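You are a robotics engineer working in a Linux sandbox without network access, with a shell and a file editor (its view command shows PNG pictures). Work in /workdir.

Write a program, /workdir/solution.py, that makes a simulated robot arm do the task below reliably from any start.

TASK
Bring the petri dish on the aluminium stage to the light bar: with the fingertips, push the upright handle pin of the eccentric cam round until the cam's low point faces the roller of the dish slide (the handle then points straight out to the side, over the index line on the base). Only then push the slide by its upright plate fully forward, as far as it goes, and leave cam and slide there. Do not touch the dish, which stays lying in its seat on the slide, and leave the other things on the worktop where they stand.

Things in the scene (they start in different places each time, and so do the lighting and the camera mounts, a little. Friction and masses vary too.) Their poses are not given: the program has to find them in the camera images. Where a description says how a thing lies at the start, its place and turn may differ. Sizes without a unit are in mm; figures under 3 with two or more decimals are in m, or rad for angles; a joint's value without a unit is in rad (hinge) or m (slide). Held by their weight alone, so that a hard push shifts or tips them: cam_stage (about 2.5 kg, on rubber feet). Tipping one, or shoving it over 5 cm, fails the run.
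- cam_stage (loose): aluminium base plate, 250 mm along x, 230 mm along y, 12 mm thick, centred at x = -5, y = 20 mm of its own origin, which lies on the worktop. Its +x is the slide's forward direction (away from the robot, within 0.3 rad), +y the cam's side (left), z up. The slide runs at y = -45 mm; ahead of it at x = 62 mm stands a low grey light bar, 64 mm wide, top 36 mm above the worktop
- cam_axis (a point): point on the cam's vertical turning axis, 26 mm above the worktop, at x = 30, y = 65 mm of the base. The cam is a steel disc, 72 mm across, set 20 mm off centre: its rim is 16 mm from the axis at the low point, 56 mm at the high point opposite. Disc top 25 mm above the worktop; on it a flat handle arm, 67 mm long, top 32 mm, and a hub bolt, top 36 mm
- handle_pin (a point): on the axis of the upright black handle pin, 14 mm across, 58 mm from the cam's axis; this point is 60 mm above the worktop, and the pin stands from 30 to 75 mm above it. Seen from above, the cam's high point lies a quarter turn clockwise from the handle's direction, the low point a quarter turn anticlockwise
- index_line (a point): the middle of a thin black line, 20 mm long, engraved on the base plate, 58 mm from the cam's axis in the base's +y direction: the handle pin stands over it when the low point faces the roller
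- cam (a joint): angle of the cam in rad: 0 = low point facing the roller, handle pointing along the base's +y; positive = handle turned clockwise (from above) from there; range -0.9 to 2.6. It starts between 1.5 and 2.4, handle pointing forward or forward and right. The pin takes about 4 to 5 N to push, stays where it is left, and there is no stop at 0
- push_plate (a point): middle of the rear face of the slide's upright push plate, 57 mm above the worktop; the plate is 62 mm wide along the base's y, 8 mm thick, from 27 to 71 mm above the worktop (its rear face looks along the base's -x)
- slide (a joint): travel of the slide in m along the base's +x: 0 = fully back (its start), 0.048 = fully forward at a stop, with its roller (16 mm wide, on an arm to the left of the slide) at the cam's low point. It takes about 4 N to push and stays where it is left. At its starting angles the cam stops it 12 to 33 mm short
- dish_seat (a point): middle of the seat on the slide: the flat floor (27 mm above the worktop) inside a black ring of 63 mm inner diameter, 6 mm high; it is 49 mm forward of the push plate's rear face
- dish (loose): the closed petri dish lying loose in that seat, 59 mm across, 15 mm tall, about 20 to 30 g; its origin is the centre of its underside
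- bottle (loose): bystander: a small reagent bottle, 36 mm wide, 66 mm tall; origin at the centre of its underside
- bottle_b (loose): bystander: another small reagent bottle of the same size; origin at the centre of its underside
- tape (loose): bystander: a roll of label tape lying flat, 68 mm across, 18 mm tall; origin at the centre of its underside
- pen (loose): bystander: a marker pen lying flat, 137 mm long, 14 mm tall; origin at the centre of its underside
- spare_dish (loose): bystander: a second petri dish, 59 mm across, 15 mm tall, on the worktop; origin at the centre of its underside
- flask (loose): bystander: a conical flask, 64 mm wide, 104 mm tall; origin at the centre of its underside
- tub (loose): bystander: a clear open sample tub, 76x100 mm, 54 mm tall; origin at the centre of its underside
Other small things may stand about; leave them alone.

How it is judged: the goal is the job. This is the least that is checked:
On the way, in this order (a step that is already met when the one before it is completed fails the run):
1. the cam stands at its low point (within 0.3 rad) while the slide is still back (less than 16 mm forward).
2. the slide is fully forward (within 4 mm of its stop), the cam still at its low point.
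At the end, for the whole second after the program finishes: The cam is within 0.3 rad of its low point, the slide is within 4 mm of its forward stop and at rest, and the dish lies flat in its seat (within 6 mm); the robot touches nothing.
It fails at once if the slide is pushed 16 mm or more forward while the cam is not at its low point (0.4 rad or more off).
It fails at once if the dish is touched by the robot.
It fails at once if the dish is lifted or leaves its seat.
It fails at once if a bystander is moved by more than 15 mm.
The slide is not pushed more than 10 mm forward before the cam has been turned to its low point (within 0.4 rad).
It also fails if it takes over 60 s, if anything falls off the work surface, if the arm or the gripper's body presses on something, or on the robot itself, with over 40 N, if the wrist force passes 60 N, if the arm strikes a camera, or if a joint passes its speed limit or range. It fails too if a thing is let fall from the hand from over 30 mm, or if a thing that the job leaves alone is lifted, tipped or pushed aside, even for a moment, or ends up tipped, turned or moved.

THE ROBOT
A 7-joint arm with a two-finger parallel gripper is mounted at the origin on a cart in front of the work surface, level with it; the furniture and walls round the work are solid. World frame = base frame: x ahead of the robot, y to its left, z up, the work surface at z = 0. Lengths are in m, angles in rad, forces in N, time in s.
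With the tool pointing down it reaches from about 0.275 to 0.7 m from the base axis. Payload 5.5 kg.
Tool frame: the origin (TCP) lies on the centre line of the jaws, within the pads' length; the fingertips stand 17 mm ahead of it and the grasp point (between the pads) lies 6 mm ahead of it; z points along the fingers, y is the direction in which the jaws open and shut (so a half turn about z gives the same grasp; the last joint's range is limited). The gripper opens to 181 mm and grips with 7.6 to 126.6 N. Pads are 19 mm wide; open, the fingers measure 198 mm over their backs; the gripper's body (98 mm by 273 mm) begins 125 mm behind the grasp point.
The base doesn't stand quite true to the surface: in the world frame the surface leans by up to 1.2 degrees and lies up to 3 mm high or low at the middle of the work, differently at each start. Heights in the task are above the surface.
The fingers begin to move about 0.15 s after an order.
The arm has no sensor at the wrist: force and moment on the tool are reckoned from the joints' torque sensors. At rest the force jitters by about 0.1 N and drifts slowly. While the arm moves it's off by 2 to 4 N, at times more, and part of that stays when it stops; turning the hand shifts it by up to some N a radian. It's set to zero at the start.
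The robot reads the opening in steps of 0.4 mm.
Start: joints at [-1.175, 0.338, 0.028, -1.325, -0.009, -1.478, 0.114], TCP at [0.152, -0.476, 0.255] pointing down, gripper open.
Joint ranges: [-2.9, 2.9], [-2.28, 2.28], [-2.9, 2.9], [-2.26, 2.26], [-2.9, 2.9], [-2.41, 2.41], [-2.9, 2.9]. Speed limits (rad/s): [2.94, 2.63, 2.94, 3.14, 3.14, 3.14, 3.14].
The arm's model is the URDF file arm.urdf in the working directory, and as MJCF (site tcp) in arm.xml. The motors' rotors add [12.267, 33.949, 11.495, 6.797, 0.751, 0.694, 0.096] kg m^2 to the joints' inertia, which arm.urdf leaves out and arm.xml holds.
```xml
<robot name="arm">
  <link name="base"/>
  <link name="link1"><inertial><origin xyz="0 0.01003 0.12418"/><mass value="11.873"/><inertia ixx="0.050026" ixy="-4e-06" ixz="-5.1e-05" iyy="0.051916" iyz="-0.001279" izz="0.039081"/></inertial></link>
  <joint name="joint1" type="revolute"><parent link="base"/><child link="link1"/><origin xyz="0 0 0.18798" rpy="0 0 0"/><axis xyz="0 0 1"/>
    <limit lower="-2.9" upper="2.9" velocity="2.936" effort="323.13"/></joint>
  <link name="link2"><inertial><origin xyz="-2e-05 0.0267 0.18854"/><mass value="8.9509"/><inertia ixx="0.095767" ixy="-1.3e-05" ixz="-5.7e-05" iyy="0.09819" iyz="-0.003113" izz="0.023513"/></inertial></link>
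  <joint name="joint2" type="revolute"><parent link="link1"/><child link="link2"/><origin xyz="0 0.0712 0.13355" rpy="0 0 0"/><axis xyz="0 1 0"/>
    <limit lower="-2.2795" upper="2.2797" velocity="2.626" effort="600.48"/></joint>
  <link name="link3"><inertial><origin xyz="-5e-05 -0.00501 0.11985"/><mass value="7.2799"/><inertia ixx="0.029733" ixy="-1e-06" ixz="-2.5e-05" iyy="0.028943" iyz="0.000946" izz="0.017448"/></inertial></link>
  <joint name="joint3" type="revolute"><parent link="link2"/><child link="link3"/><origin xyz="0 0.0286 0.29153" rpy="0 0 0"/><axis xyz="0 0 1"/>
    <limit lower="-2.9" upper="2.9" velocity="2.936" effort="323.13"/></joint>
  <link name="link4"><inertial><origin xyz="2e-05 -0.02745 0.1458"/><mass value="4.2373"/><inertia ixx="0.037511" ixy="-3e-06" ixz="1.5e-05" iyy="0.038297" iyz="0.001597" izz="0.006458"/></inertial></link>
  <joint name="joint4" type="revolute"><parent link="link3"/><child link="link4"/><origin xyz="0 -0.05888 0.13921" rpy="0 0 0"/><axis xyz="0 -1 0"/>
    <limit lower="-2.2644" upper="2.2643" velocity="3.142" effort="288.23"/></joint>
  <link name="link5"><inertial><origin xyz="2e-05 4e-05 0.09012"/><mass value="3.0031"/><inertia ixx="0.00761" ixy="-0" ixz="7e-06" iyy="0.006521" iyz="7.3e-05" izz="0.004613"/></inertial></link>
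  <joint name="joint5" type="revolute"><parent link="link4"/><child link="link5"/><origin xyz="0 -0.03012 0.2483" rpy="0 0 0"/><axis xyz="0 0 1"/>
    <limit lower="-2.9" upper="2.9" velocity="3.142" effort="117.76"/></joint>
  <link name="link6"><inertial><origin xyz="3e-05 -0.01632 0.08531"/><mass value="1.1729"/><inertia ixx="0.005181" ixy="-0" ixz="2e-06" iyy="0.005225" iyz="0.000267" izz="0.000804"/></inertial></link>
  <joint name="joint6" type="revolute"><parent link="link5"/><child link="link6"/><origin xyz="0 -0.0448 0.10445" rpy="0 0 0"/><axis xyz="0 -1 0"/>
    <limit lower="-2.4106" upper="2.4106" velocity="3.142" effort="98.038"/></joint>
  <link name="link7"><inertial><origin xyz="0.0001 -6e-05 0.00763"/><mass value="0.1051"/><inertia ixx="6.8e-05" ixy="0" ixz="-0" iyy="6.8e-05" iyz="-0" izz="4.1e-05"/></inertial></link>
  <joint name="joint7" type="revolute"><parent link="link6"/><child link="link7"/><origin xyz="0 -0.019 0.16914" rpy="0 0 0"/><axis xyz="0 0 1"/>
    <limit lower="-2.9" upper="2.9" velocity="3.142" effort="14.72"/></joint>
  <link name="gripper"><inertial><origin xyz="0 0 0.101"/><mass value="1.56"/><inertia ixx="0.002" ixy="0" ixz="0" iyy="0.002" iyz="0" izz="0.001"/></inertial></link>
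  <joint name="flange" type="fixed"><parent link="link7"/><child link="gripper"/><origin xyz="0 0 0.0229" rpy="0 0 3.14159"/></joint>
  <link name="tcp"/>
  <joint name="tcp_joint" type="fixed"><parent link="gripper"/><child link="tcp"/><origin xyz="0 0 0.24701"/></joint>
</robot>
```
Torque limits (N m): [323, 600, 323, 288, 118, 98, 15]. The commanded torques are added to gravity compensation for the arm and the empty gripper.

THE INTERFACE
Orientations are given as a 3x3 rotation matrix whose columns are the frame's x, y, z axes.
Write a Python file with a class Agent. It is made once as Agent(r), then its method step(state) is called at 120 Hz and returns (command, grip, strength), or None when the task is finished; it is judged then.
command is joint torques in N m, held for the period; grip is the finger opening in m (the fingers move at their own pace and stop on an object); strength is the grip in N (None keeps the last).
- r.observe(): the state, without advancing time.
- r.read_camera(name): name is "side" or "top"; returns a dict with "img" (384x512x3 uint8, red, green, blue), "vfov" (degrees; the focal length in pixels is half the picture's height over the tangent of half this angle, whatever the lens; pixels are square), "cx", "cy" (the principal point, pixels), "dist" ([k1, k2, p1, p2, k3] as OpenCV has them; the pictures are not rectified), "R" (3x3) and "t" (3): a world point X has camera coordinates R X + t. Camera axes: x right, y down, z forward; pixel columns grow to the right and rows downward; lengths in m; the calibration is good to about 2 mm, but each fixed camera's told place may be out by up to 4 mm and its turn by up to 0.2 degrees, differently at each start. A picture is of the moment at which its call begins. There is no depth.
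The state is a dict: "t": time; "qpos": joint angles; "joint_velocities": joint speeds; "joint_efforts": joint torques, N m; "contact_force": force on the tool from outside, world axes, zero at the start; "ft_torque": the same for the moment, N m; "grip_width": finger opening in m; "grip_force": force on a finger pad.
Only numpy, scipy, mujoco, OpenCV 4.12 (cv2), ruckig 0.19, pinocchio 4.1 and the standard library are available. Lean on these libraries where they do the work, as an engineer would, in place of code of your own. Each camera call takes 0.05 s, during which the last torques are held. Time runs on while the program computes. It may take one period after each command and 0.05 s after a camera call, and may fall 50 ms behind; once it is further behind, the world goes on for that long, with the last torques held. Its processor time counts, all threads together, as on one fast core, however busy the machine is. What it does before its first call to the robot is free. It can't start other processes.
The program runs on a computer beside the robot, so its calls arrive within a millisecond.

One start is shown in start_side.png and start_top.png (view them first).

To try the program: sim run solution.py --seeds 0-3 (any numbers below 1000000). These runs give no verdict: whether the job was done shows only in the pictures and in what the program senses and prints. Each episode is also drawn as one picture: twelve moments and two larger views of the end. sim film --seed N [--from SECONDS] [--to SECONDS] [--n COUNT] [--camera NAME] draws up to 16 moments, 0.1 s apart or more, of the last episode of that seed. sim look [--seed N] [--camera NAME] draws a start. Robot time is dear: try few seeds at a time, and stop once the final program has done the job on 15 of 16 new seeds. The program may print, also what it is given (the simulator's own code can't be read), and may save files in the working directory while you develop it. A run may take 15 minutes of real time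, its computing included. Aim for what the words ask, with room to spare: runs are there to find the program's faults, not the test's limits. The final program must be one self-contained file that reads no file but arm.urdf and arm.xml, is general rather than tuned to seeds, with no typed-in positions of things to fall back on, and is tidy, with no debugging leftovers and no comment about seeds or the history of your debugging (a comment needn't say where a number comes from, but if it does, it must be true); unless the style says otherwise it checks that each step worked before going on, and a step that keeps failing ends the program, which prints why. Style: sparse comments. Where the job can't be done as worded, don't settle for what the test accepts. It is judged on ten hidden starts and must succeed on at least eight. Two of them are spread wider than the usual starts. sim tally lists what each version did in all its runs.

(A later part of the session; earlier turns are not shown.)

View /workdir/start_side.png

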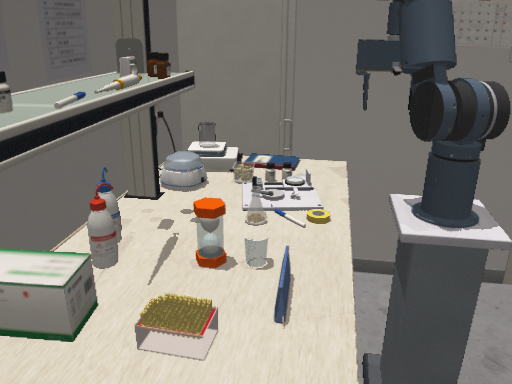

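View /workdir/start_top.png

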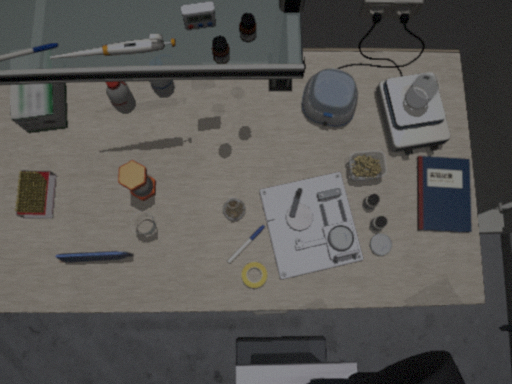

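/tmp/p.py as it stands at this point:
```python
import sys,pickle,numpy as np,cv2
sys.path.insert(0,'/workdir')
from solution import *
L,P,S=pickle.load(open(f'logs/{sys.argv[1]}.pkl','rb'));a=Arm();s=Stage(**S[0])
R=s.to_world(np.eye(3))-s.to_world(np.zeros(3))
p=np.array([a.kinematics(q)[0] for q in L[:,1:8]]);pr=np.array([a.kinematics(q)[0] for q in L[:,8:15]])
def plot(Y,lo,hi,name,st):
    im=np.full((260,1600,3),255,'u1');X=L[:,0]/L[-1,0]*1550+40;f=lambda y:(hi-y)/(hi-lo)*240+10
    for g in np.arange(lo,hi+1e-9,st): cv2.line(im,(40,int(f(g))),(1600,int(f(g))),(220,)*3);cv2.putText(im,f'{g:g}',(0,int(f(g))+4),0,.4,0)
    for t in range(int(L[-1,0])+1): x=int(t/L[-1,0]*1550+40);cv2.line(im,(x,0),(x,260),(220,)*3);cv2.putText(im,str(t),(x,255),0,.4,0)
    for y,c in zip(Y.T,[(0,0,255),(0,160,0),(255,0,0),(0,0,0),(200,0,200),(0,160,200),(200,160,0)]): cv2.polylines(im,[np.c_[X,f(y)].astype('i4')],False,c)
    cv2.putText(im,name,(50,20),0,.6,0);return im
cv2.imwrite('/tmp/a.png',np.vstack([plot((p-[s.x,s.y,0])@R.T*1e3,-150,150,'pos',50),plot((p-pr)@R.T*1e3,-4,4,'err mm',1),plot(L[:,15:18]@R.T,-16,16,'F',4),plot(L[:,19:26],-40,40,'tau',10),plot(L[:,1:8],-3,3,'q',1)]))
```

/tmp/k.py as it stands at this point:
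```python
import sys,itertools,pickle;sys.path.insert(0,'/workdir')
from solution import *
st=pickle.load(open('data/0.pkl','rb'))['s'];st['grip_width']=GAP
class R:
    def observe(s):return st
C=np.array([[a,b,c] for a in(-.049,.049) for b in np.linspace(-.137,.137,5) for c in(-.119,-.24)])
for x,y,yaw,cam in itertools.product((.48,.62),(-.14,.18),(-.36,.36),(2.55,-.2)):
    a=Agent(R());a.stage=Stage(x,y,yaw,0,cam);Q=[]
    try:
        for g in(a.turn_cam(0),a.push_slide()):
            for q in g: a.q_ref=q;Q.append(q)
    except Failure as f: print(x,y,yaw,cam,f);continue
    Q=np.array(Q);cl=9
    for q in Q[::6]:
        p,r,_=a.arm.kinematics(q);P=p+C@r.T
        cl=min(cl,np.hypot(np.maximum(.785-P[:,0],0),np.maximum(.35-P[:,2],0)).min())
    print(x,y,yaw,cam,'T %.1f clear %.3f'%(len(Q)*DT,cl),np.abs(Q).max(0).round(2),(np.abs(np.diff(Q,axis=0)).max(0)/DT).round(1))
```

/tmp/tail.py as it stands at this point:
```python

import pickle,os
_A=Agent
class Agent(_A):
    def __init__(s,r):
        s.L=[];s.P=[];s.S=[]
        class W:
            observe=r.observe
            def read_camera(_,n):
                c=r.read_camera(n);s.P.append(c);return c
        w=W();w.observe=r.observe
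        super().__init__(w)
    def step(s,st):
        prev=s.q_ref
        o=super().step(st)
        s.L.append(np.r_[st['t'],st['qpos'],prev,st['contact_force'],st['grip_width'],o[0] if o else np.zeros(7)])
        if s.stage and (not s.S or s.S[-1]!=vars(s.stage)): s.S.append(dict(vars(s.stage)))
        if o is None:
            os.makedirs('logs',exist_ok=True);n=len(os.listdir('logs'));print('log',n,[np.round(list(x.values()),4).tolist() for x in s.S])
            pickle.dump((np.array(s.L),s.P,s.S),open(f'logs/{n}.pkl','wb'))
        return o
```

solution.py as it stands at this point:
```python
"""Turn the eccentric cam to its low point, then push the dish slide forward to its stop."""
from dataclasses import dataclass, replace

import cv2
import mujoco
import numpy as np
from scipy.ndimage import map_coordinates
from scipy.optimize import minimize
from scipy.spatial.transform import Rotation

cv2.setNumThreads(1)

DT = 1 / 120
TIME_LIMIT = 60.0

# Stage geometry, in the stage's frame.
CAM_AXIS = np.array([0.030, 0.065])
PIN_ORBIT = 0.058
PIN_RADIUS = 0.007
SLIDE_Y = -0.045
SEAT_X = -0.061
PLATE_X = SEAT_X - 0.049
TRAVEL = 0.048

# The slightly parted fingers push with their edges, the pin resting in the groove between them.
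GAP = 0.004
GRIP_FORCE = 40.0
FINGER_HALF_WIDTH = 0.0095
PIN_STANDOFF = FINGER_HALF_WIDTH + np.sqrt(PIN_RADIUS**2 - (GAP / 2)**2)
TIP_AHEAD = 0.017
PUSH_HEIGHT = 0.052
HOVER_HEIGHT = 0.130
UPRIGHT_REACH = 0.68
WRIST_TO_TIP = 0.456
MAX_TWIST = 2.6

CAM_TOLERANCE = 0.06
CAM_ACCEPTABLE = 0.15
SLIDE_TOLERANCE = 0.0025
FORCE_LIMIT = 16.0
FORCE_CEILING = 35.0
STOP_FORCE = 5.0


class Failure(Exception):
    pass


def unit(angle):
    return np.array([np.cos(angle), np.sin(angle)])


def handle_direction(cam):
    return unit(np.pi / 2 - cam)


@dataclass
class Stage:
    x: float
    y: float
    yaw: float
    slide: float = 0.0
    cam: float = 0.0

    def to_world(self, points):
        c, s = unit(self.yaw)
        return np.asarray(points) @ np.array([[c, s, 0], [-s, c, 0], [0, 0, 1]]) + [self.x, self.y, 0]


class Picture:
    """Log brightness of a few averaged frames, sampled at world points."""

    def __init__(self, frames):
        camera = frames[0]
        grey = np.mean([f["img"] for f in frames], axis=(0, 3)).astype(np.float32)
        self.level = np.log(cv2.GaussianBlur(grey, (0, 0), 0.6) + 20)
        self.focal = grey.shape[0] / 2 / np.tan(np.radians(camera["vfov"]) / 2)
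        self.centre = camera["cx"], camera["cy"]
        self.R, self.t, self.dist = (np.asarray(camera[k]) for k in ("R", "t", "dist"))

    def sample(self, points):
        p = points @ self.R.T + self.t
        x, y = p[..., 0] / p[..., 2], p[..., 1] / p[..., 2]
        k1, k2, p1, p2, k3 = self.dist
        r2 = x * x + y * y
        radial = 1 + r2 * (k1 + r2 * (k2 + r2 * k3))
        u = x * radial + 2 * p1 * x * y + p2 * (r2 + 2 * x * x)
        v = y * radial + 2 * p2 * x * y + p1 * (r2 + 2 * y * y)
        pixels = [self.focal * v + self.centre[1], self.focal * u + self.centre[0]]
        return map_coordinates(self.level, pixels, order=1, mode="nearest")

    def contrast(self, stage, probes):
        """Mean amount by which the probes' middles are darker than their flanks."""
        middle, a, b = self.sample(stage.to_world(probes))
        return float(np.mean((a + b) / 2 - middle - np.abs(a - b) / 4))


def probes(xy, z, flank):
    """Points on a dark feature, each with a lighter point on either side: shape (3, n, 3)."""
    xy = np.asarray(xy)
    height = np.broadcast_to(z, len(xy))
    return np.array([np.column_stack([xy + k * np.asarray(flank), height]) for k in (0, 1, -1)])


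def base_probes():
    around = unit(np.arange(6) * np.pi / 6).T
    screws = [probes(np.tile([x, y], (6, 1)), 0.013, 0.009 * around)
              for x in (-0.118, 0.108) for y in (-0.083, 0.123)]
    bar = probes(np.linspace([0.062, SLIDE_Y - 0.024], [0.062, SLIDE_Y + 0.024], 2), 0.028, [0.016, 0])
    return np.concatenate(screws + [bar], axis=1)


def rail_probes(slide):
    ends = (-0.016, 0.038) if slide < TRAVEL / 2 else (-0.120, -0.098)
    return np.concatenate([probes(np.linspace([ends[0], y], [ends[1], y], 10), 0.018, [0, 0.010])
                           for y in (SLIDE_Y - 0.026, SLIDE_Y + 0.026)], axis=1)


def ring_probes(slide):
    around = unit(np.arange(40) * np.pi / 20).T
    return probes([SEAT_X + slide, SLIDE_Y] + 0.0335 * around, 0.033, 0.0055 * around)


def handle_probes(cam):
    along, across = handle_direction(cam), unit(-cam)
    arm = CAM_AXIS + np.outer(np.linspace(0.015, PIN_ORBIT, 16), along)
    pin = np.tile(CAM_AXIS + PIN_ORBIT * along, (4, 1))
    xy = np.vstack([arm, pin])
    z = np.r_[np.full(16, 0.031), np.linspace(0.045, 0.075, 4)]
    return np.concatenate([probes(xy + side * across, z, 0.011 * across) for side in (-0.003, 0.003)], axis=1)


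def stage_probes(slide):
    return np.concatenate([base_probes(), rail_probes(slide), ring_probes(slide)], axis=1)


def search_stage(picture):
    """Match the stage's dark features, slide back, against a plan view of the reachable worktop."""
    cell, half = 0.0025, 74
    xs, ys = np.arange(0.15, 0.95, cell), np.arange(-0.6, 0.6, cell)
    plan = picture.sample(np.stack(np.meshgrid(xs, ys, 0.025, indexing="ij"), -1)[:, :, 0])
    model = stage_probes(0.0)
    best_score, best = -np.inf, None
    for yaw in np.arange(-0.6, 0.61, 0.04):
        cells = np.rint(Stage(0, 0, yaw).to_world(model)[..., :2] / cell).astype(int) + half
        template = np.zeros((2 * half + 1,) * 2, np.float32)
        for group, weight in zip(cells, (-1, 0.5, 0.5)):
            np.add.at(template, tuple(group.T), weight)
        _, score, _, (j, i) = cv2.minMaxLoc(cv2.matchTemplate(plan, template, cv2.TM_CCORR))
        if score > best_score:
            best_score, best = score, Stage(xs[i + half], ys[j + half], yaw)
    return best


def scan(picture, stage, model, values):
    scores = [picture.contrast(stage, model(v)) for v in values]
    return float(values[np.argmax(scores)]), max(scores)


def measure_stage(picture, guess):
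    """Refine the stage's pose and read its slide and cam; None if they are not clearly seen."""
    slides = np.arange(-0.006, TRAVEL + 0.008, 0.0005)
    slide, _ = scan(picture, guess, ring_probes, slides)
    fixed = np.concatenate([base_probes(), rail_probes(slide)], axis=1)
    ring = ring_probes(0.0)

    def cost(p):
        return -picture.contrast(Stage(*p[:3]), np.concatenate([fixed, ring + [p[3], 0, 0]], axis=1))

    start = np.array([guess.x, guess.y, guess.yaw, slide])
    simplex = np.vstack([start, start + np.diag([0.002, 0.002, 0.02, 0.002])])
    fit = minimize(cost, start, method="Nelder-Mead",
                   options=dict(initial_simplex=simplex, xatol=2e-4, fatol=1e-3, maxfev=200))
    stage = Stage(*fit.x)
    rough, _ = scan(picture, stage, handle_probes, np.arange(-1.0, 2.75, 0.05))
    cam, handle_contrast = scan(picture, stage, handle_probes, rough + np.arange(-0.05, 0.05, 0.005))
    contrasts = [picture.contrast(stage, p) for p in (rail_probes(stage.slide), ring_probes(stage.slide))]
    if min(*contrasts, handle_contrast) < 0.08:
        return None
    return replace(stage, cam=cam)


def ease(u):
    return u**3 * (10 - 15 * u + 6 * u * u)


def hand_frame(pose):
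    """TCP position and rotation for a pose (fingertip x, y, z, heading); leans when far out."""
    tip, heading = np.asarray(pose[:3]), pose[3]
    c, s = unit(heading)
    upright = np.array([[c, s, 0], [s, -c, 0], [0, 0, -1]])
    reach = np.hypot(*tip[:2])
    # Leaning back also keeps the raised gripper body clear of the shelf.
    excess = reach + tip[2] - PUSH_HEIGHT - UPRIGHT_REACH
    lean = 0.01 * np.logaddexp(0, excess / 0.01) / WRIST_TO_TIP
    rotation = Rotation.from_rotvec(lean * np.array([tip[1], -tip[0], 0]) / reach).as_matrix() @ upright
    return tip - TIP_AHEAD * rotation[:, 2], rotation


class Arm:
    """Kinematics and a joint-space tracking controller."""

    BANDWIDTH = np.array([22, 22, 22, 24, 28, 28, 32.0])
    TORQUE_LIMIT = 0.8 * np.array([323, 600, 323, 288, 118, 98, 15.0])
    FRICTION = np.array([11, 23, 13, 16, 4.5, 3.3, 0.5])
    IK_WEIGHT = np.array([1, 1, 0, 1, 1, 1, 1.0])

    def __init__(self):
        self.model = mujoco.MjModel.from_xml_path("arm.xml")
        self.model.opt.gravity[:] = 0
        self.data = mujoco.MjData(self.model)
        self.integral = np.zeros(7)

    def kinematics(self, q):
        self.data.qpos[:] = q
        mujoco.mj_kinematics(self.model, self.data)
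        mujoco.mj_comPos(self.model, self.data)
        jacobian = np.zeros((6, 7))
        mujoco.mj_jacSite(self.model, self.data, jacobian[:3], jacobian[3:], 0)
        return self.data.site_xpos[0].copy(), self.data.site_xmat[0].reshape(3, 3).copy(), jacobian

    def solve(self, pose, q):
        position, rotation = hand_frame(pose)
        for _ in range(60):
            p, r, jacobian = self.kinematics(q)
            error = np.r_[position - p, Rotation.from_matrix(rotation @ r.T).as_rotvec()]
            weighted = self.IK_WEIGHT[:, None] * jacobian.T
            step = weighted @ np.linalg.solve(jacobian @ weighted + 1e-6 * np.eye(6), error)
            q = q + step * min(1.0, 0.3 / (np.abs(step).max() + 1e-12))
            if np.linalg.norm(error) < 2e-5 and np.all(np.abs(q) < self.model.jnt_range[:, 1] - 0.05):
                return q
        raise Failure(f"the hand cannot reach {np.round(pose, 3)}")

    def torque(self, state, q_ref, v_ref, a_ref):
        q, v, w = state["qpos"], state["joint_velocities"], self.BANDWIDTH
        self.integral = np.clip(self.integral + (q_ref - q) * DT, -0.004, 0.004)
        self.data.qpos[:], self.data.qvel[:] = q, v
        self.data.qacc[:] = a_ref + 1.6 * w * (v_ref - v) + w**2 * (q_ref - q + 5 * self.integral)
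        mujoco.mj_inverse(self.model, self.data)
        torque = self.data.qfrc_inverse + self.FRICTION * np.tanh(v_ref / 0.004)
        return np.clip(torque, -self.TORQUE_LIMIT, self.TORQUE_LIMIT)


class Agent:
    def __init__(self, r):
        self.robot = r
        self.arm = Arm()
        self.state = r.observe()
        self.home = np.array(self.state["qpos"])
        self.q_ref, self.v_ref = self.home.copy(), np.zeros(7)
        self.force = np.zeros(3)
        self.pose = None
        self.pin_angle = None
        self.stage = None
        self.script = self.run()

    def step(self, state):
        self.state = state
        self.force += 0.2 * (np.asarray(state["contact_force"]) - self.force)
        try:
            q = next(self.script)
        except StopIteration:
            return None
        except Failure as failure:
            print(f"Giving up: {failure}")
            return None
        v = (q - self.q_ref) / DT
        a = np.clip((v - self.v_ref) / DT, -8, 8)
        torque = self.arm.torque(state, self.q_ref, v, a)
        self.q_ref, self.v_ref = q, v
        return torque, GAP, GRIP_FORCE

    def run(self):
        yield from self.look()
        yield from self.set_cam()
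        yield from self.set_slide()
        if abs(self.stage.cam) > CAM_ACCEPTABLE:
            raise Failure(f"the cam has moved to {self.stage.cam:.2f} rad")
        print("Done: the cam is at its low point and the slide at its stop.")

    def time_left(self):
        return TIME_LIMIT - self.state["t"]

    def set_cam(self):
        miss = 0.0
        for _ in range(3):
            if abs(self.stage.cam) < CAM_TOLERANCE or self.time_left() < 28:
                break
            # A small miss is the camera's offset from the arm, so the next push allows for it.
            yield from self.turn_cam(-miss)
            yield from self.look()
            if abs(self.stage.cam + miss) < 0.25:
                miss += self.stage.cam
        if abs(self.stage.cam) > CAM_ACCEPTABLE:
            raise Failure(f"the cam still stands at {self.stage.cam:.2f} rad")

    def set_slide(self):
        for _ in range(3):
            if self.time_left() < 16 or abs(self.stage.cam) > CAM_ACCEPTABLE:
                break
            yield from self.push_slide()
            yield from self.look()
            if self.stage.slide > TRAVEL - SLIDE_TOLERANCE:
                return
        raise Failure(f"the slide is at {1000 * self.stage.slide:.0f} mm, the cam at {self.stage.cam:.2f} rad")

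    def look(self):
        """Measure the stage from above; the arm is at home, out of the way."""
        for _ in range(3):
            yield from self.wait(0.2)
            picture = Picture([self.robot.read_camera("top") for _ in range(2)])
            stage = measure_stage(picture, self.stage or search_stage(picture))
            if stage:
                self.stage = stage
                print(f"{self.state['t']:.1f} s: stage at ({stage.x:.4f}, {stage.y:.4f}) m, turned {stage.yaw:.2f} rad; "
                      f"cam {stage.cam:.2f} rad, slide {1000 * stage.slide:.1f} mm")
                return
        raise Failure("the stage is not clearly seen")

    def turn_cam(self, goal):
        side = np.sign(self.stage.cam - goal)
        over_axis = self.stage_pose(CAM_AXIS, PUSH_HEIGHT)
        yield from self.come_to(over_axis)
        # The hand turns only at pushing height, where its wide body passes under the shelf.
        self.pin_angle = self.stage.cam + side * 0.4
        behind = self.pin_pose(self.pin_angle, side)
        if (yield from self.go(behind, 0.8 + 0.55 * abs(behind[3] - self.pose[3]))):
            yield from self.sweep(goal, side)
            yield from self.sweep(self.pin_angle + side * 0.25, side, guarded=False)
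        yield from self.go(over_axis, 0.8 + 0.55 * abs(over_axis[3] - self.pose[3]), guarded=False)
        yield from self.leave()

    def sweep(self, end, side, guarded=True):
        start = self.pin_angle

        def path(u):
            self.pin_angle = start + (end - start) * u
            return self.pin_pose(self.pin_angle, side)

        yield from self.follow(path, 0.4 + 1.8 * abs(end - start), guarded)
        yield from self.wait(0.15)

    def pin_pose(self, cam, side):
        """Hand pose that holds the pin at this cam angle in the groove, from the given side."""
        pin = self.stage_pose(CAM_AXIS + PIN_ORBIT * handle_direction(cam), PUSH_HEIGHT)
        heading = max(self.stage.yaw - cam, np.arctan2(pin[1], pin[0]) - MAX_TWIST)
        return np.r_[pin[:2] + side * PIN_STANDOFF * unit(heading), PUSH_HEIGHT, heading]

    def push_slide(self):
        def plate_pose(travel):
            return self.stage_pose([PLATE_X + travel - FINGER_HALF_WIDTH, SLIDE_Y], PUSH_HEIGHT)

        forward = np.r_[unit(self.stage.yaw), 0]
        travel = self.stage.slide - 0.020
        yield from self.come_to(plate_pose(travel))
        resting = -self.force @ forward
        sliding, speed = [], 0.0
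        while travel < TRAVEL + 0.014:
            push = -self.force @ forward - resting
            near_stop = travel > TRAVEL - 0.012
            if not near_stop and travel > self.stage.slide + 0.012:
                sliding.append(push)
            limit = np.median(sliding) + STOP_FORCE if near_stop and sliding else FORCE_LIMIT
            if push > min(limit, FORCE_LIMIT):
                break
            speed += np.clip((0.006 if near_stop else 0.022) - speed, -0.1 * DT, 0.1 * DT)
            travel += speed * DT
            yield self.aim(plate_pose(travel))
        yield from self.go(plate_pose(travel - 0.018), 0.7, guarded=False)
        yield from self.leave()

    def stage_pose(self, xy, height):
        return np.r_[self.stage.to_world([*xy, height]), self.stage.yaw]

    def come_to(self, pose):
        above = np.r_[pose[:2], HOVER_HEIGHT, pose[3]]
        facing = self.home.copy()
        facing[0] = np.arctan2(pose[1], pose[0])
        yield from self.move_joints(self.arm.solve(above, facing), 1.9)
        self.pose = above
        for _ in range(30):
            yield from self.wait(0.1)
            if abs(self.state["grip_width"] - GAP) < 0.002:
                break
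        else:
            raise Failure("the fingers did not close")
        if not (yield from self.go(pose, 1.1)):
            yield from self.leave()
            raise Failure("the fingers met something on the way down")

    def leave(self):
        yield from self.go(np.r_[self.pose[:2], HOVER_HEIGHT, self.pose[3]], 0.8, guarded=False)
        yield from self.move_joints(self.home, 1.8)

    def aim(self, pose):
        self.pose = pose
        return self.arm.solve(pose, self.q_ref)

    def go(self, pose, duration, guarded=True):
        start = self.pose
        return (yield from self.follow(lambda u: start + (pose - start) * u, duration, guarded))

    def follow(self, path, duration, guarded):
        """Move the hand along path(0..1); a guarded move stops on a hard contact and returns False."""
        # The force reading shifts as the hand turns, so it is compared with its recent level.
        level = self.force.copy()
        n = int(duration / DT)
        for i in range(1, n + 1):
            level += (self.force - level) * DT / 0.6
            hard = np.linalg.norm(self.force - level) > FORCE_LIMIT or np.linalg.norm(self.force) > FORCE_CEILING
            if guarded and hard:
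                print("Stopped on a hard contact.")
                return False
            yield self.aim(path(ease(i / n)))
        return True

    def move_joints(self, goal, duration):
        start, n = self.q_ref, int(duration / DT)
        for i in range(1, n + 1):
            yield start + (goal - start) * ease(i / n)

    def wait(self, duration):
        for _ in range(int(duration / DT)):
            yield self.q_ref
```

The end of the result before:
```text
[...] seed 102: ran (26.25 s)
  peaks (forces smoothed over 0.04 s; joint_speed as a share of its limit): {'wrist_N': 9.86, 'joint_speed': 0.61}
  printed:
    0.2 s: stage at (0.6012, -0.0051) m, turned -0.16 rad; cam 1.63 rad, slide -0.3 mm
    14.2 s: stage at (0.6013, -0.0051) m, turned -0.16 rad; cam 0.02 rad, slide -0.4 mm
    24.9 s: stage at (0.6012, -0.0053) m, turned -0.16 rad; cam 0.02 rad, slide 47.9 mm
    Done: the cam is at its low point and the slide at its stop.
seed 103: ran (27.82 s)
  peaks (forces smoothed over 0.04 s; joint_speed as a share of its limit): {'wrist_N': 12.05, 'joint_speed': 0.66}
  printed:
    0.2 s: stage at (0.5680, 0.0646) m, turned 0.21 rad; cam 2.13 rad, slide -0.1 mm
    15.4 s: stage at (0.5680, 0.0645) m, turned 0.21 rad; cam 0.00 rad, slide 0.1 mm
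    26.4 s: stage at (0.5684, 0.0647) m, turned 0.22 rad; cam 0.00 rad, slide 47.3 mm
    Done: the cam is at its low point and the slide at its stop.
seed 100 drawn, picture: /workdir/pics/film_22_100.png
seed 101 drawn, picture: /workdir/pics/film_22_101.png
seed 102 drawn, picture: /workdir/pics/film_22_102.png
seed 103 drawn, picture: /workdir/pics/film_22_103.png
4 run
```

```bash
cd /workdir; cat solution.py /tmp/tail.py > dbg.py; sed -i 's/        o=super().step(st)/        o=super().step(st) if st["t"]<15.6 else None/' dbg.py; sim run dbg.py --seeds 100; python /tmp/p.py 6; sim film --seed 100 --from 6.5 --to 10.1 --n 4 --camera side; sim tally
```

View /tmp/a.png

```text
seed 100: ran (16.9 s)
  peaks (forces smoothed over 0.04 s; joint_speed as a share of its limit): {'wrist_N': 12.61, 'joint_speed': 0.64}
  printed:
    0.2 s: stage at (0.6042, 0.0169) m, turned -0.27 rad; cam 2.00 rad, slide 0.3 mm
    15.1 s: stage at (0.5991, 0.0221) m, turned -0.24 rad; cam 0.11 rad, slide 0.5 mm
    log 6 [[0.6042, 0.0169, -0.2683, 0.0003, 1.995], [0.5991, 0.0221, -0.2443, 0.0005, 0.11]]
seed 100 drawn, picture: /workdir/pics/film_23_100.png
1 run
picture: /workdir/pics/part_1_100.png
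version 1, cap.py: 12 runs, on seeds 0-11; peak wrist force 0 N, highest fall 0 mm, largest shift of a thing to be left alone 0 mm
version 2, dbg.py: 1 runs, on seeds 0; peak wrist force 14 N, highest fall 0 mm, largest shift of a thing to be left alone 0 mm
version 3, dbg.py: 1 runs, on seeds 0; peak wrist force 14 N, highest fall 0 mm, largest shift of a thing to be left alone 0 mm
version 4, dbg.py: 4 runs, on seeds 6,8-9,11; peak wrist force 16 N, highest fall 0 mm, largest shift of a thing to be left alone 0 mm
version 5, solution.py as it stands: 4 runs, on seeds 100-103; peak wrist force 13 N, highest fall 0 mm, largest shift of a thing to be left alone 0 mm
version 6, dbg.py: 1 runs, on seeds 100; peak wrist force 13 N, highest fall 0 mm, largest shift of a thing to be left alone 0 mm
```

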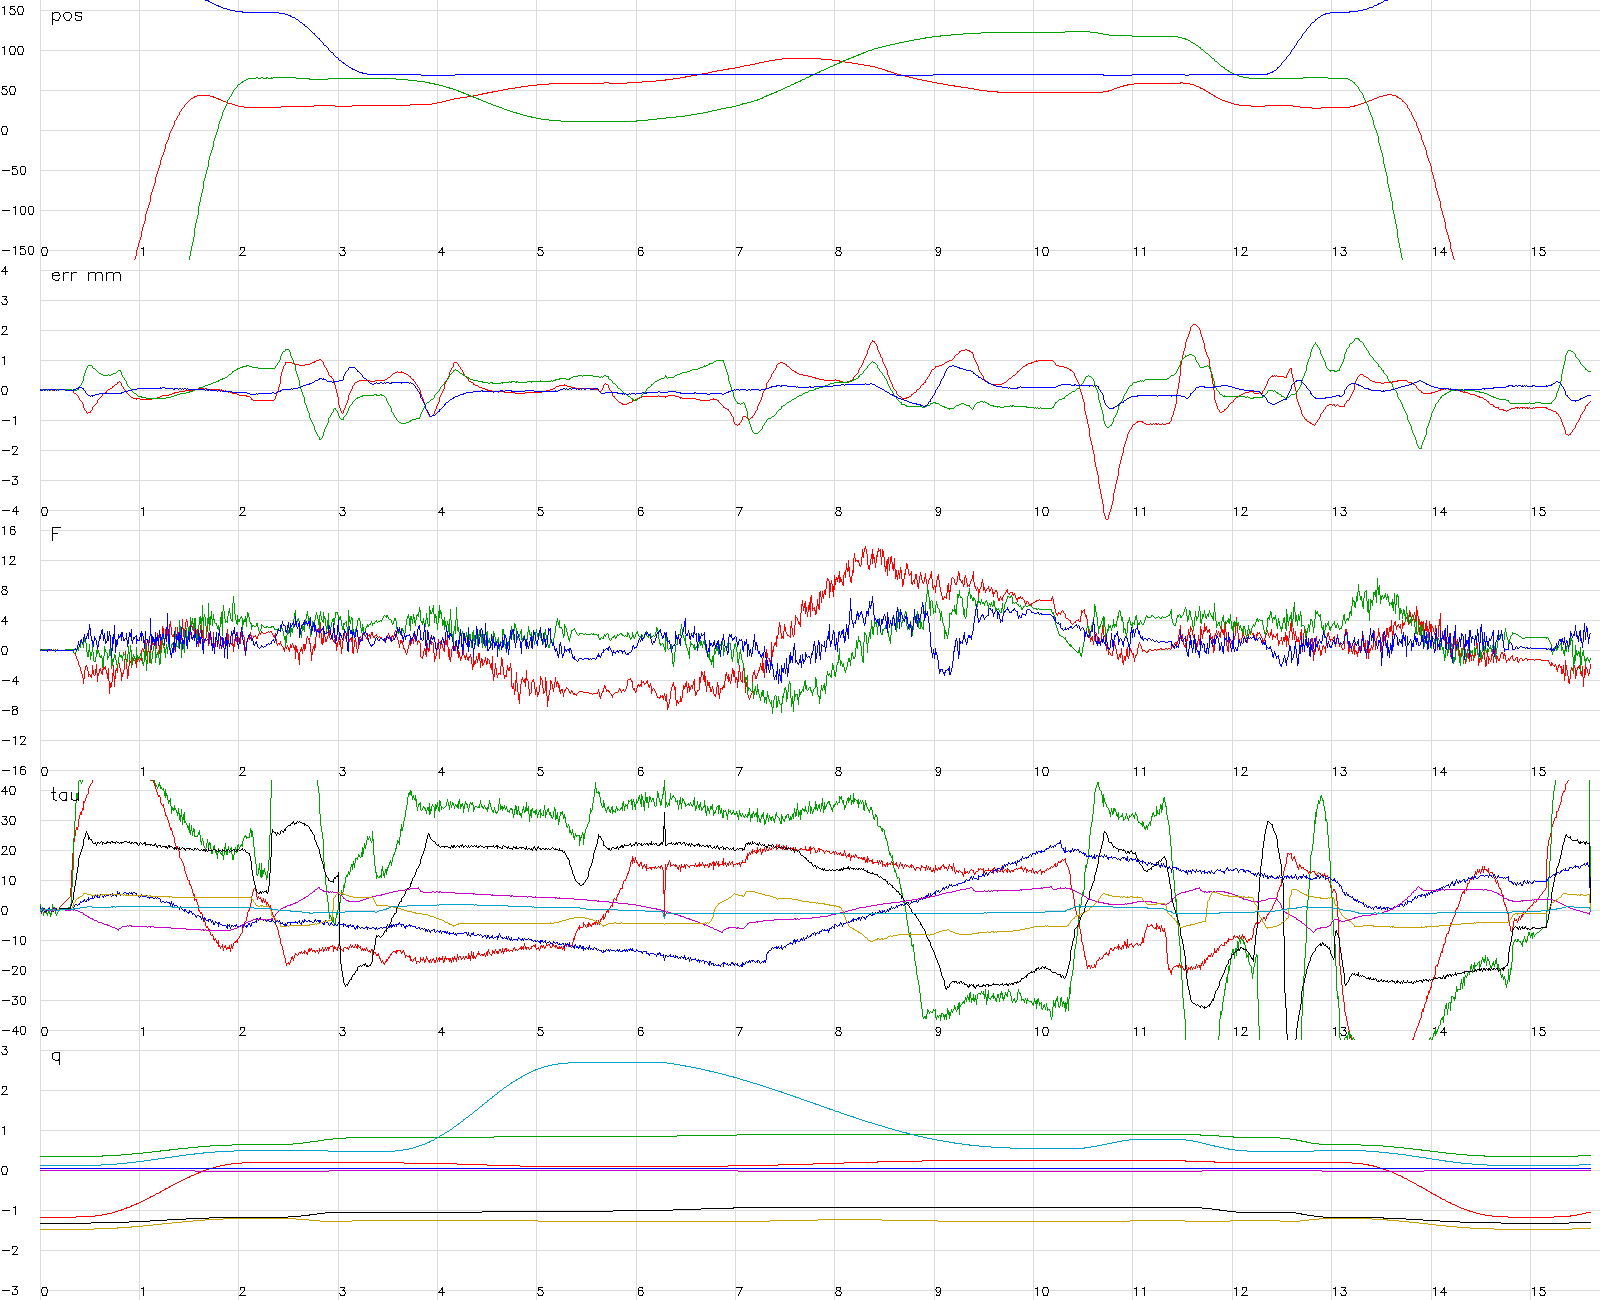

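```bash
cd /workdir; cp solution.py /tmp/v5.py; python - <<'E'
s=open('solution.py').read()
def rep(a,b):
    global s
    assert a in s,a
    s=s.replace(a,b)
rep('''# The slightly parted fingers push with their edges, the pin resting in the groove between them.
GAP = 0.004
GRIP_FORCE = 40.0
FINGER_HALF_WIDTH = 0.0095
PIN_STANDOFF = FINGER_HALF_WIDTH + np.sqrt(PIN_RADIUS**2 - (GAP / 2)**2)
''','''GAP = 0.001
GRIP_FORCE = 30.0
FINGER_HALF_WIDTH = 0.0095
FINGER_THICKNESS = 0.0085
PIN_STANDOFF = GAP / 2 + FINGER_THICKNESS + PIN_RADIUS
''')
a=s.index('        """Hand pose that holds the pin');b=s.index("    def push_slide")
s=s[:a]+'''        """Hand pose with the flat back of a fingertip against the pin at this cam angle."""
        pin = self.stage.pin(cam)
        bearing = np.arctan2(pin[1], pin[0])
        heading = np.clip(self.stage.yaw - cam + np.pi / 2, bearing - MAX_TWIST, bearing + MAX_TWIST)
        return np.r_[pin[:2] + side * PIN_STANDOFF * unit(heading - np.pi / 2), PUSH_HEIGHT, heading]

'''+s[b:]
rep('''+ [self.x, self.y, 0]
''','''+ [self.x, self.y, 0]

    def pin(self, cam):
        return self.to_world([*(CAM_AXIS + PIN_ORBIT * handle_direction(cam)), PUSH_HEIGHT])
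''')
rep('''            # A small miss is the camera's offset from the arm, so the next push allows for it.
            yield from self.turn_cam(-miss)
            yield from self.look()
            if abs(self.stage.cam + miss) < 0.25:
                miss += self.stage.cam
''','''            aimed_at = self.stage.pin(-offset)
            yield from self.turn_cam(-offset)
            yield from self.look()
            # A small miss is the camera's offset from the arm, so the next push allows for it.
            miss = (self.stage.pin(self.stage.cam) - aimed_at)[:2] @ unit(self.stage.yaw) / PIN_ORBIT
            if abs(miss) < 0.22:
                offset = miss
''')
rep("        miss = 0.0\n","        offset = 0.0\n")
open('solution.py','w').write(s)
E
python /tmp/k.py; cat solution.py /tmp/tail.py > dbg.py; sim run dbg.py --seeds 100; python /tmp/p.py 7
```

View /tmp/a.png

```text
0.48 -0.14 -0.36 2.55 T 28.8 clear 0.079 [1.18 0.68 0.03 2.09 0.02 1.48 1.58] [1.1 0.2 0.  0.6 0.  0.5 1.5]
0.48 -0.14 -0.36 -0.2 T 25.3 clear 0.111 [1.18 0.56 0.03 2.09 0.02 1.48 1.77] [1.1 0.2 0.  0.6 0.  0.5 1.9]
0.48 -0.14 0.36 2.55 T 28.8 clear 0.120 [1.18 0.58 0.03 1.88 0.02 1.48 1.83] [1.2 0.2 0.  0.4 0.  0.5 1.5]
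0.48 -0.14 0.36 -0.2 T 25.3 clear 0.179 [1.18 0.46 0.03 1.89 0.02 1.48 2.5 ] [1.2 0.2 0.  0.4 0.  0.5 2. ]
0.48 0.18 -0.36 2.55 T 28.8 clear 0.079 [1.18 0.78 0.03 2.03 0.02 1.48 2.19] [1.8 0.2 0.  0.6 0.  0.5 1.6]
0.48 0.18 -0.36 -0.2 T 25.3 clear 0.108 [1.18 0.71 0.03 2.03 0.02 1.48 1.19] [1.8 0.2 0.  0.6 0.  0.5 1.9]
0.48 0.18 0.36 2.55 T 28.8 clear 0.120 [1.18 0.7  0.03 2.05 0.02 1.48 1.5 ] [1.8 0.2 0.  0.6 0.  0.5 1.5]
0.48 0.18 0.36 -0.2 T 25.3 clear 0.179 [1.18 0.57 0.03 2.05 0.02 1.48 1.85] [1.8 0.2 0.  0.6 0.  0.5 2. ]
0.62 -0.14 -0.36 2.55 T 28.8 clear 0.028 [1.18 0.89 0.03 1.7  0.03 1.48 1.61] [1.2 0.6 0.  0.6 0.  0.4 1.6]
0.62 -0.14 -0.36 -0.2 T 25.3 clear 0.035 [1.18 0.86 0.03 1.7  0.03 1.48 1.77] [1.2 0.6 0.  0.6 0.  0.4 2. ]
0.62 -0.14 0.36 2.55 T 28.8 clear 0.038 [1.18 0.87 0.03 1.48 0.02 1.48 1.85] [1.2 0.4 0.  0.3 0.  0.4 1.6]
0.62 -0.14 0.36 -0.2 T 25.3 clear 0.053 [1.18 0.75 0.03 1.48 0.02 1.48 2.51] [1.2 0.4 0.  0.3 0.  0.4 2. ]
0.62 0.18 -0.36 2.55 T 28.8 clear 0.022 [1.18 0.89 0.03 1.64 0.04 1.48 2.1 ] [1.6 0.6 0.  0.6 0.  0.5 1.6]
0.62 0.18 -0.36 -0.2 T 25.3 clear 0.027 [1.18 0.89 0.03 1.64 0.04 1.48 1.3 ] [1.6 0.6 0.  0.6 0.  0.5 2. ]
0.62 0.18 0.36 2.55 T 28.8 clear 0.029 [1.18 0.89 0.03 1.63 0.03 1.48 1.4 ] [1.7 0.6 0.  0.6 0.  0.4 1.6]
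0.62 0.18 0.36 -0.2 T 25.3 clear 0.054 [1.18 0.85 0.03 1.63 0.03 1.48 1.99] [1.7 0.6 0.  0.6 0.  0.4 2. ]
seed 100: ran (28.05 s)
  peaks (forces smoothed over 0.04 s; joint_speed as a share of its limit): {'wrist_N': 10.83, 'joint_speed': 0.5}
  printed:
    0.2 s: stage at (0.6042, 0.0169) m, turned -0.27 rad; cam 2.00 rad, slide 0.3 mm
    14.8 s: stage at (0.6013, 0.0195) m, turned -0.26 rad; cam 0.02 rad, slide 1.1 mm
    26.6 s: stage at (0.6040, 0.0191) m, turned -0.25 rad; cam 0.02 rad, slide 48.2 mm
    Done: the cam is at its low point and the slide at its stop.
    log 7 [[0.6042, 0.0169, -0.2683, 0.0003, 1.995], [0.6013, 0.0195, -0.2644, 0.0011, 0.02], [0.604, 0.0191, -0.2513, 0.0482, 0.015]]
seed 100 drawn, picture: /workdir/pics/film_24_100.png
1 run
```

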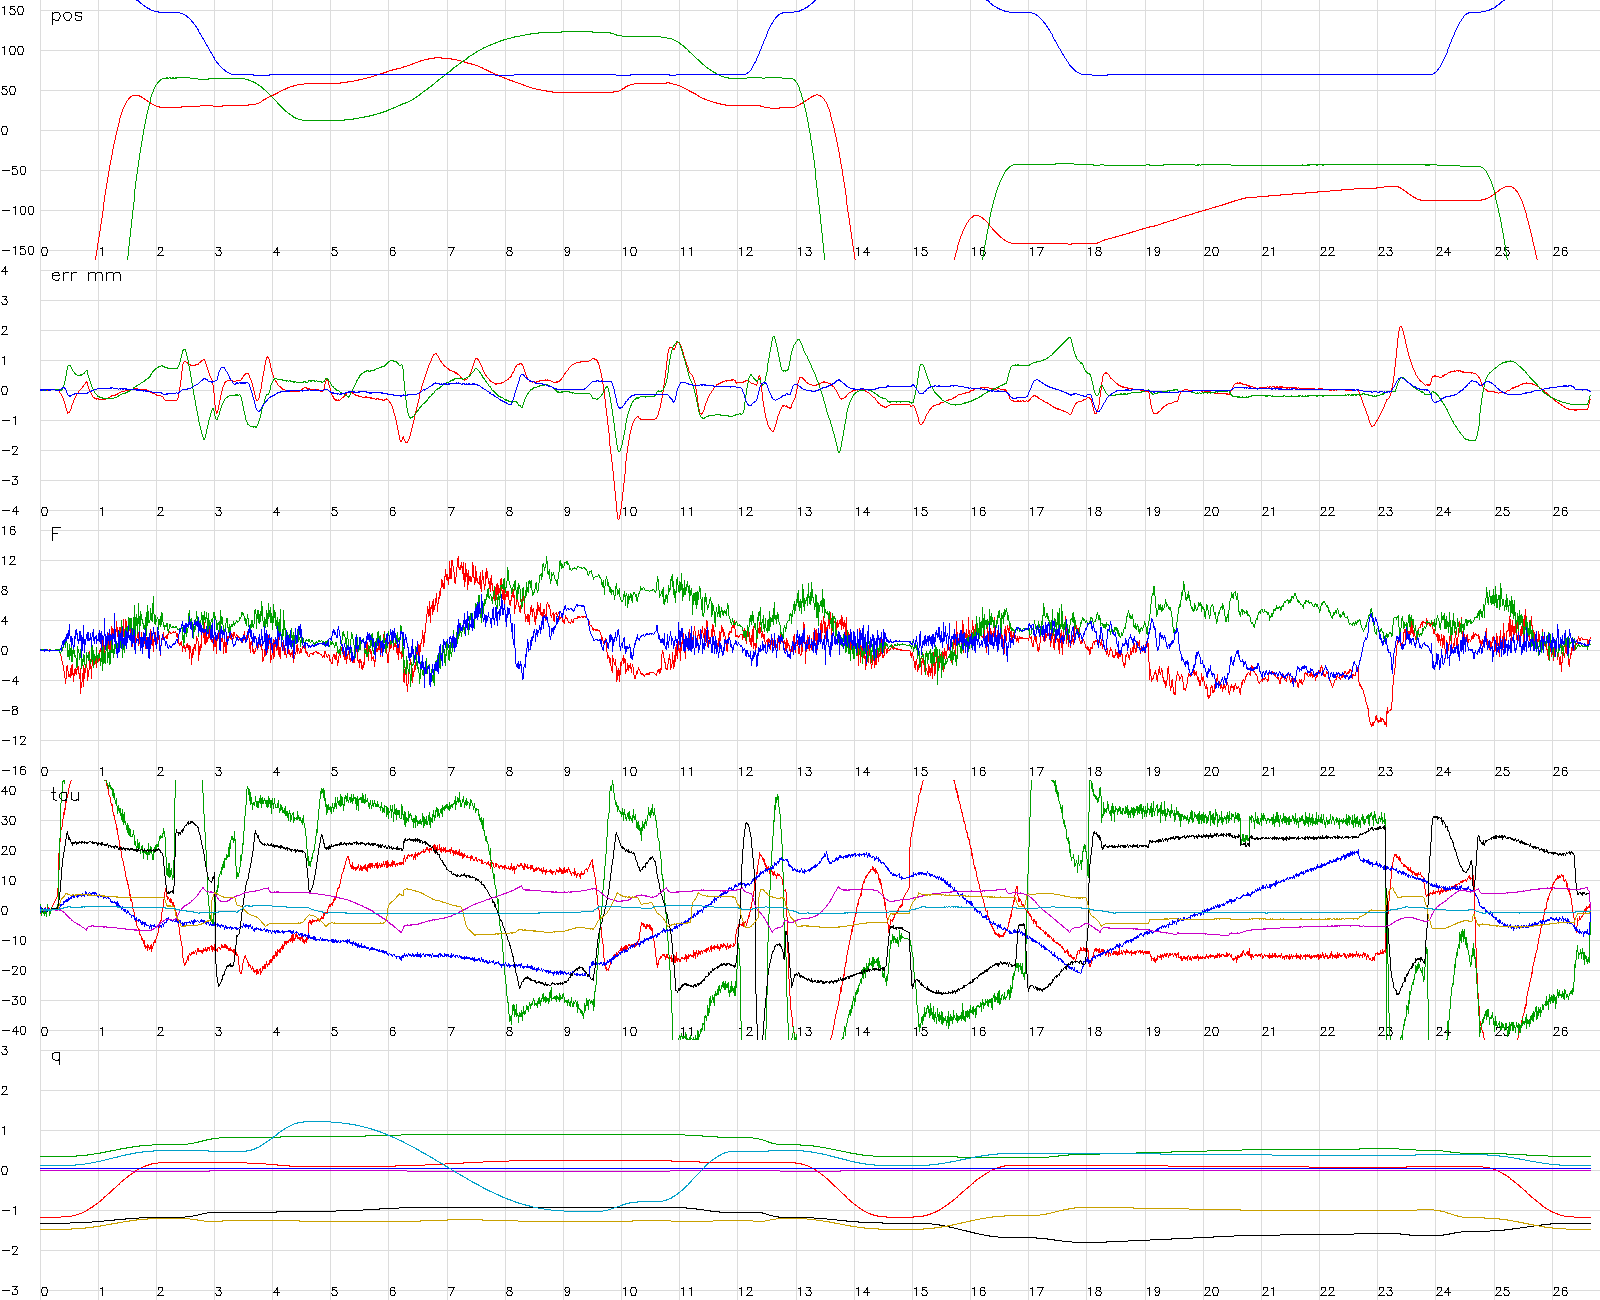

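```bash
cd /workdir; python - <<'E'
s=open('solution.py').read()
def rep(a,b):
    global s
    assert a in s,a
    s=s.replace(a,b)
rep("        offset = 0.0\n","")
rep("        self.stage = None\n","        self.stage = None\n        self.offset = 0.0\n")
a=s.index('            aimed_at =');b=s.index("        if abs(self.stage.cam) > CAM_ACCEPTABLE:\n            raise Failure(f\"the cam still")
s=s[:a]+'''            goal = -self.offset / PIN_ORBIT
            aimed_at = self.stage.pin(goal)
            yield from self.turn_cam(goal)
            yield from self.look()
            # A small miss is the arm's offset from the camera along the slide; later pushes allow for it.
            miss = (self.stage.pin(self.stage.cam) - aimed_at)[:2] @ unit(self.stage.yaw)
            if abs(miss) < MAX_OFFSET:
                self.offset = miss
'''+s[b:]
rep("STOP_FORCE = 5.0","SLIDE_FORCE = 5.0\nSTOP_FORCE = 3.5")
rep("SLIDE_TOLERANCE = 0.0025\n","SLIDE_TOLERANCE = 0.0025\nMAX_OFFSET = 0.012\n")
rep('''        for _ in range(3):
            if self.time_left() < 16''','''        for attempt in range(1, 4):
            if self.time_left() < 14''')
rep("yield from self.push_slide()","yield from self.push_slide(overtravel=0.005 * attempt, stop_force=STOP_FORCE * attempt)")
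a=s.index('    def push_slide');b=s.index("    def stage_pose")
s=s[:a]+'''    def push_slide(self, overtravel, stop_force):
        """Push the plate until the force rises above the sliding force, at the stop."""
        def plate_pose(travel):
            return self.stage_pose([PLATE_X + travel - FINGER_HALF_WIDTH - self.offset, SLIDE_Y], PUSH_HEIGHT)

        forward = np.r_[unit(self.stage.yaw), 0]
        travel = self.stage.slide - 0.020
        yield from self.come_to(plate_pose(travel))
        resting = -self.force @ forward
        sliding, speed = [], 0.0
        while travel < TRAVEL + overtravel:
            push = -self.force @ forward - resting
            limit, wanted_speed = FORCE_LIMIT, 0.020
            if travel > TRAVEL - 0.006:
                limit = min(limit, (np.median(sliding[-90:]) if sliding else SLIDE_FORCE) + stop_force)
                wanted_speed = 0.005
            elif travel > self.stage.slide + 0.008:
                sliding.append(push)
            if push > limit:
                break
            speed += np.clip(wanted_speed - speed, -0.1 * DT, 0.1 * DT)
            travel += speed * DT
            yield self.aim(plate_pose(travel))
        yield from self.go(plate_pose(travel - 0.018), 0.7, guarded=False)
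        yield from self.leave()

'''+s[b:]
rep("self.time_left() < 28","self.time_left() < 29")
rep('''                print(f"{self.state['t']:.1f} s: stage at ({stage.x:.4f}, {stage.y:.4f}) m, turned {stage.yaw:.2f} rad; "
                      f"cam {stage.cam:.2f} rad, slide {1000 * stage.slide:.1f} mm")''','''                print(f"Stage at ({stage.x:.4f}, {stage.y:.4f}) m, turned {stage.yaw:.2f} rad; "
                      f"cam {stage.cam:.2f} rad, slide {1000 * stage.slide:.1f} mm")''')
open('solution.py','w').write(s)
E
sim run solution.py --seeds 100; sim run solution.py --seeds 11;  sim run solution.py --seeds 200-203
```

```text
seed 100: ran (27.06 s)
  peaks (forces smoothed over 0.04 s; joint_speed as a share of its limit): {'wrist_N': 9.59, 'joint_speed': 0.5}
  printed:
    Stage at (0.6042, 0.0169) m, turned -0.27 rad; cam 2.00 rad, slide 0.3 mm
    Stage at (0.6013, 0.0195) m, turned -0.26 rad; cam 0.02 rad, slide 1.1 mm
    Stage at (0.6028, 0.0190) m, turned -0.26 rad; cam 0.00 rad, slide 47.8 mm
    Done: the cam is at its low point and the slide at its stop.
seed 100 drawn, picture: /workdir/pics/film_25_100.png
1 run
seed 11: ran (38.67 s)
  peaks (forces smoothed over 0.04 s; joint_speed as a share of its limit): {'wrist_N': 11.1, 'joint_speed': 0.61}
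  printed:
    Stage at (0.5422, 0.0861) m, turned -0.28 rad; cam 1.70 rad, slide -0.1 mm
    Stage at (0.5422, 0.0861) m, turned -0.28 rad; cam -0.12 rad, slide -0.1 mm
    Stage at (0.5422, 0.0862) m, turned -0.28 rad; cam 0.01 rad, slide -0.1 mm
    Stage at (0.5427, 0.0861) m, turned -0.27 rad; cam 0.01 rad, slide 47.6 mm
    Done: the cam is at its low point and the slide at its stop.
seed 11 drawn, picture: /workdir/pics/film_26_11.png
1 run
seed 200: ran (26.17 s)
  peaks (forces smoothed over 0.04 s; joint_speed as a share of its limit): {'wrist_N': 11.97, 'joint_speed': 0.5}
  printed:
    Stage at (0.5896, 0.0172) m, turned -0.19 rad; cam 1.75 rad, slide -1.0 mm
    Stage at (0.5895, 0.0172) m, turned -0.19 rad; cam -0.05 rad, slide -0.9 mm
    Stage at (0.5906, 0.0171) m, turned -0.19 rad; cam -0.06 rad, slide 46.6 mm
    Done: the cam is at its low point and the slide at its stop.
seed 201: ran (27.23 s, 0.05 s of it while the program computed)
  peaks (forces smoothed over 0.04 s; joint_speed as a share of its limit): {'wrist_N': 10.84, 'joint_speed': 0.5}
  printed:
    Stage at (0.5454, 0.0279) m, turned 0.05 rad; cam 2.01 rad, slide -0.7 mm
    Stage at (0.5453, 0.0280) m, turned 0.05 rad; cam -0.00 rad, slide -0.7 mm
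    Stage at (0.5465, 0.0278) m, turned 0.05 rad; cam -0.03 rad, slide 46.9 mm
    Done: the cam is at its low point and the slide at its stop.
seed 202: ran (25.71 s)
  peaks (forces smoothed over 0.04 s; joint_speed as a share of its limit): {'wrist_N': 7.76, 'joint_speed': 0.49}
  printed:
    Stage at (0.5763, 0.0108) m, turned 0.12 rad; cam 1.60 rad, slide -0.5 mm
    Stage at (0.5763, 0.0108) m, turned 0.12 rad; cam 0.00 rad, slide -0.5 mm
    Stage at (0.5757, 0.0105) m, turned 0.11 rad; cam 0.00 rad, slide 48.4 mm
    Done: the cam is at its low point and the slide at its stop.
seed 203: ran (26.22 s)
  peaks (forces smoothed over 0.04 s; joint_speed as a share of its limit): {'wrist_N': 11.92, 'joint_speed': 0.51}
  printed:
    Stage at (0.5735, 0.0545) m, turned -0.16 rad; cam 1.76 rad, slide -2.2 mm
    Stage at (0.5736, 0.0545) m, turned -0.16 rad; cam -0.03 rad, slide -2.2 mm
    Stage at (0.5735, 0.0546) m, turned -0.16 rad; cam -0.03 rad, slide 46.4 mm
    Done: the cam is at its low point and the slide at its stop.
seed 200 drawn, picture: /workdir/pics/film_30_200.png
seed 201 drawn, picture: /workdir/pics/film_30_201.png
seed 202 drawn, picture: /workdir/pics/film_30_202.png
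seed 203 drawn, picture: /workdir/pics/film_30_203.png
4 run
```

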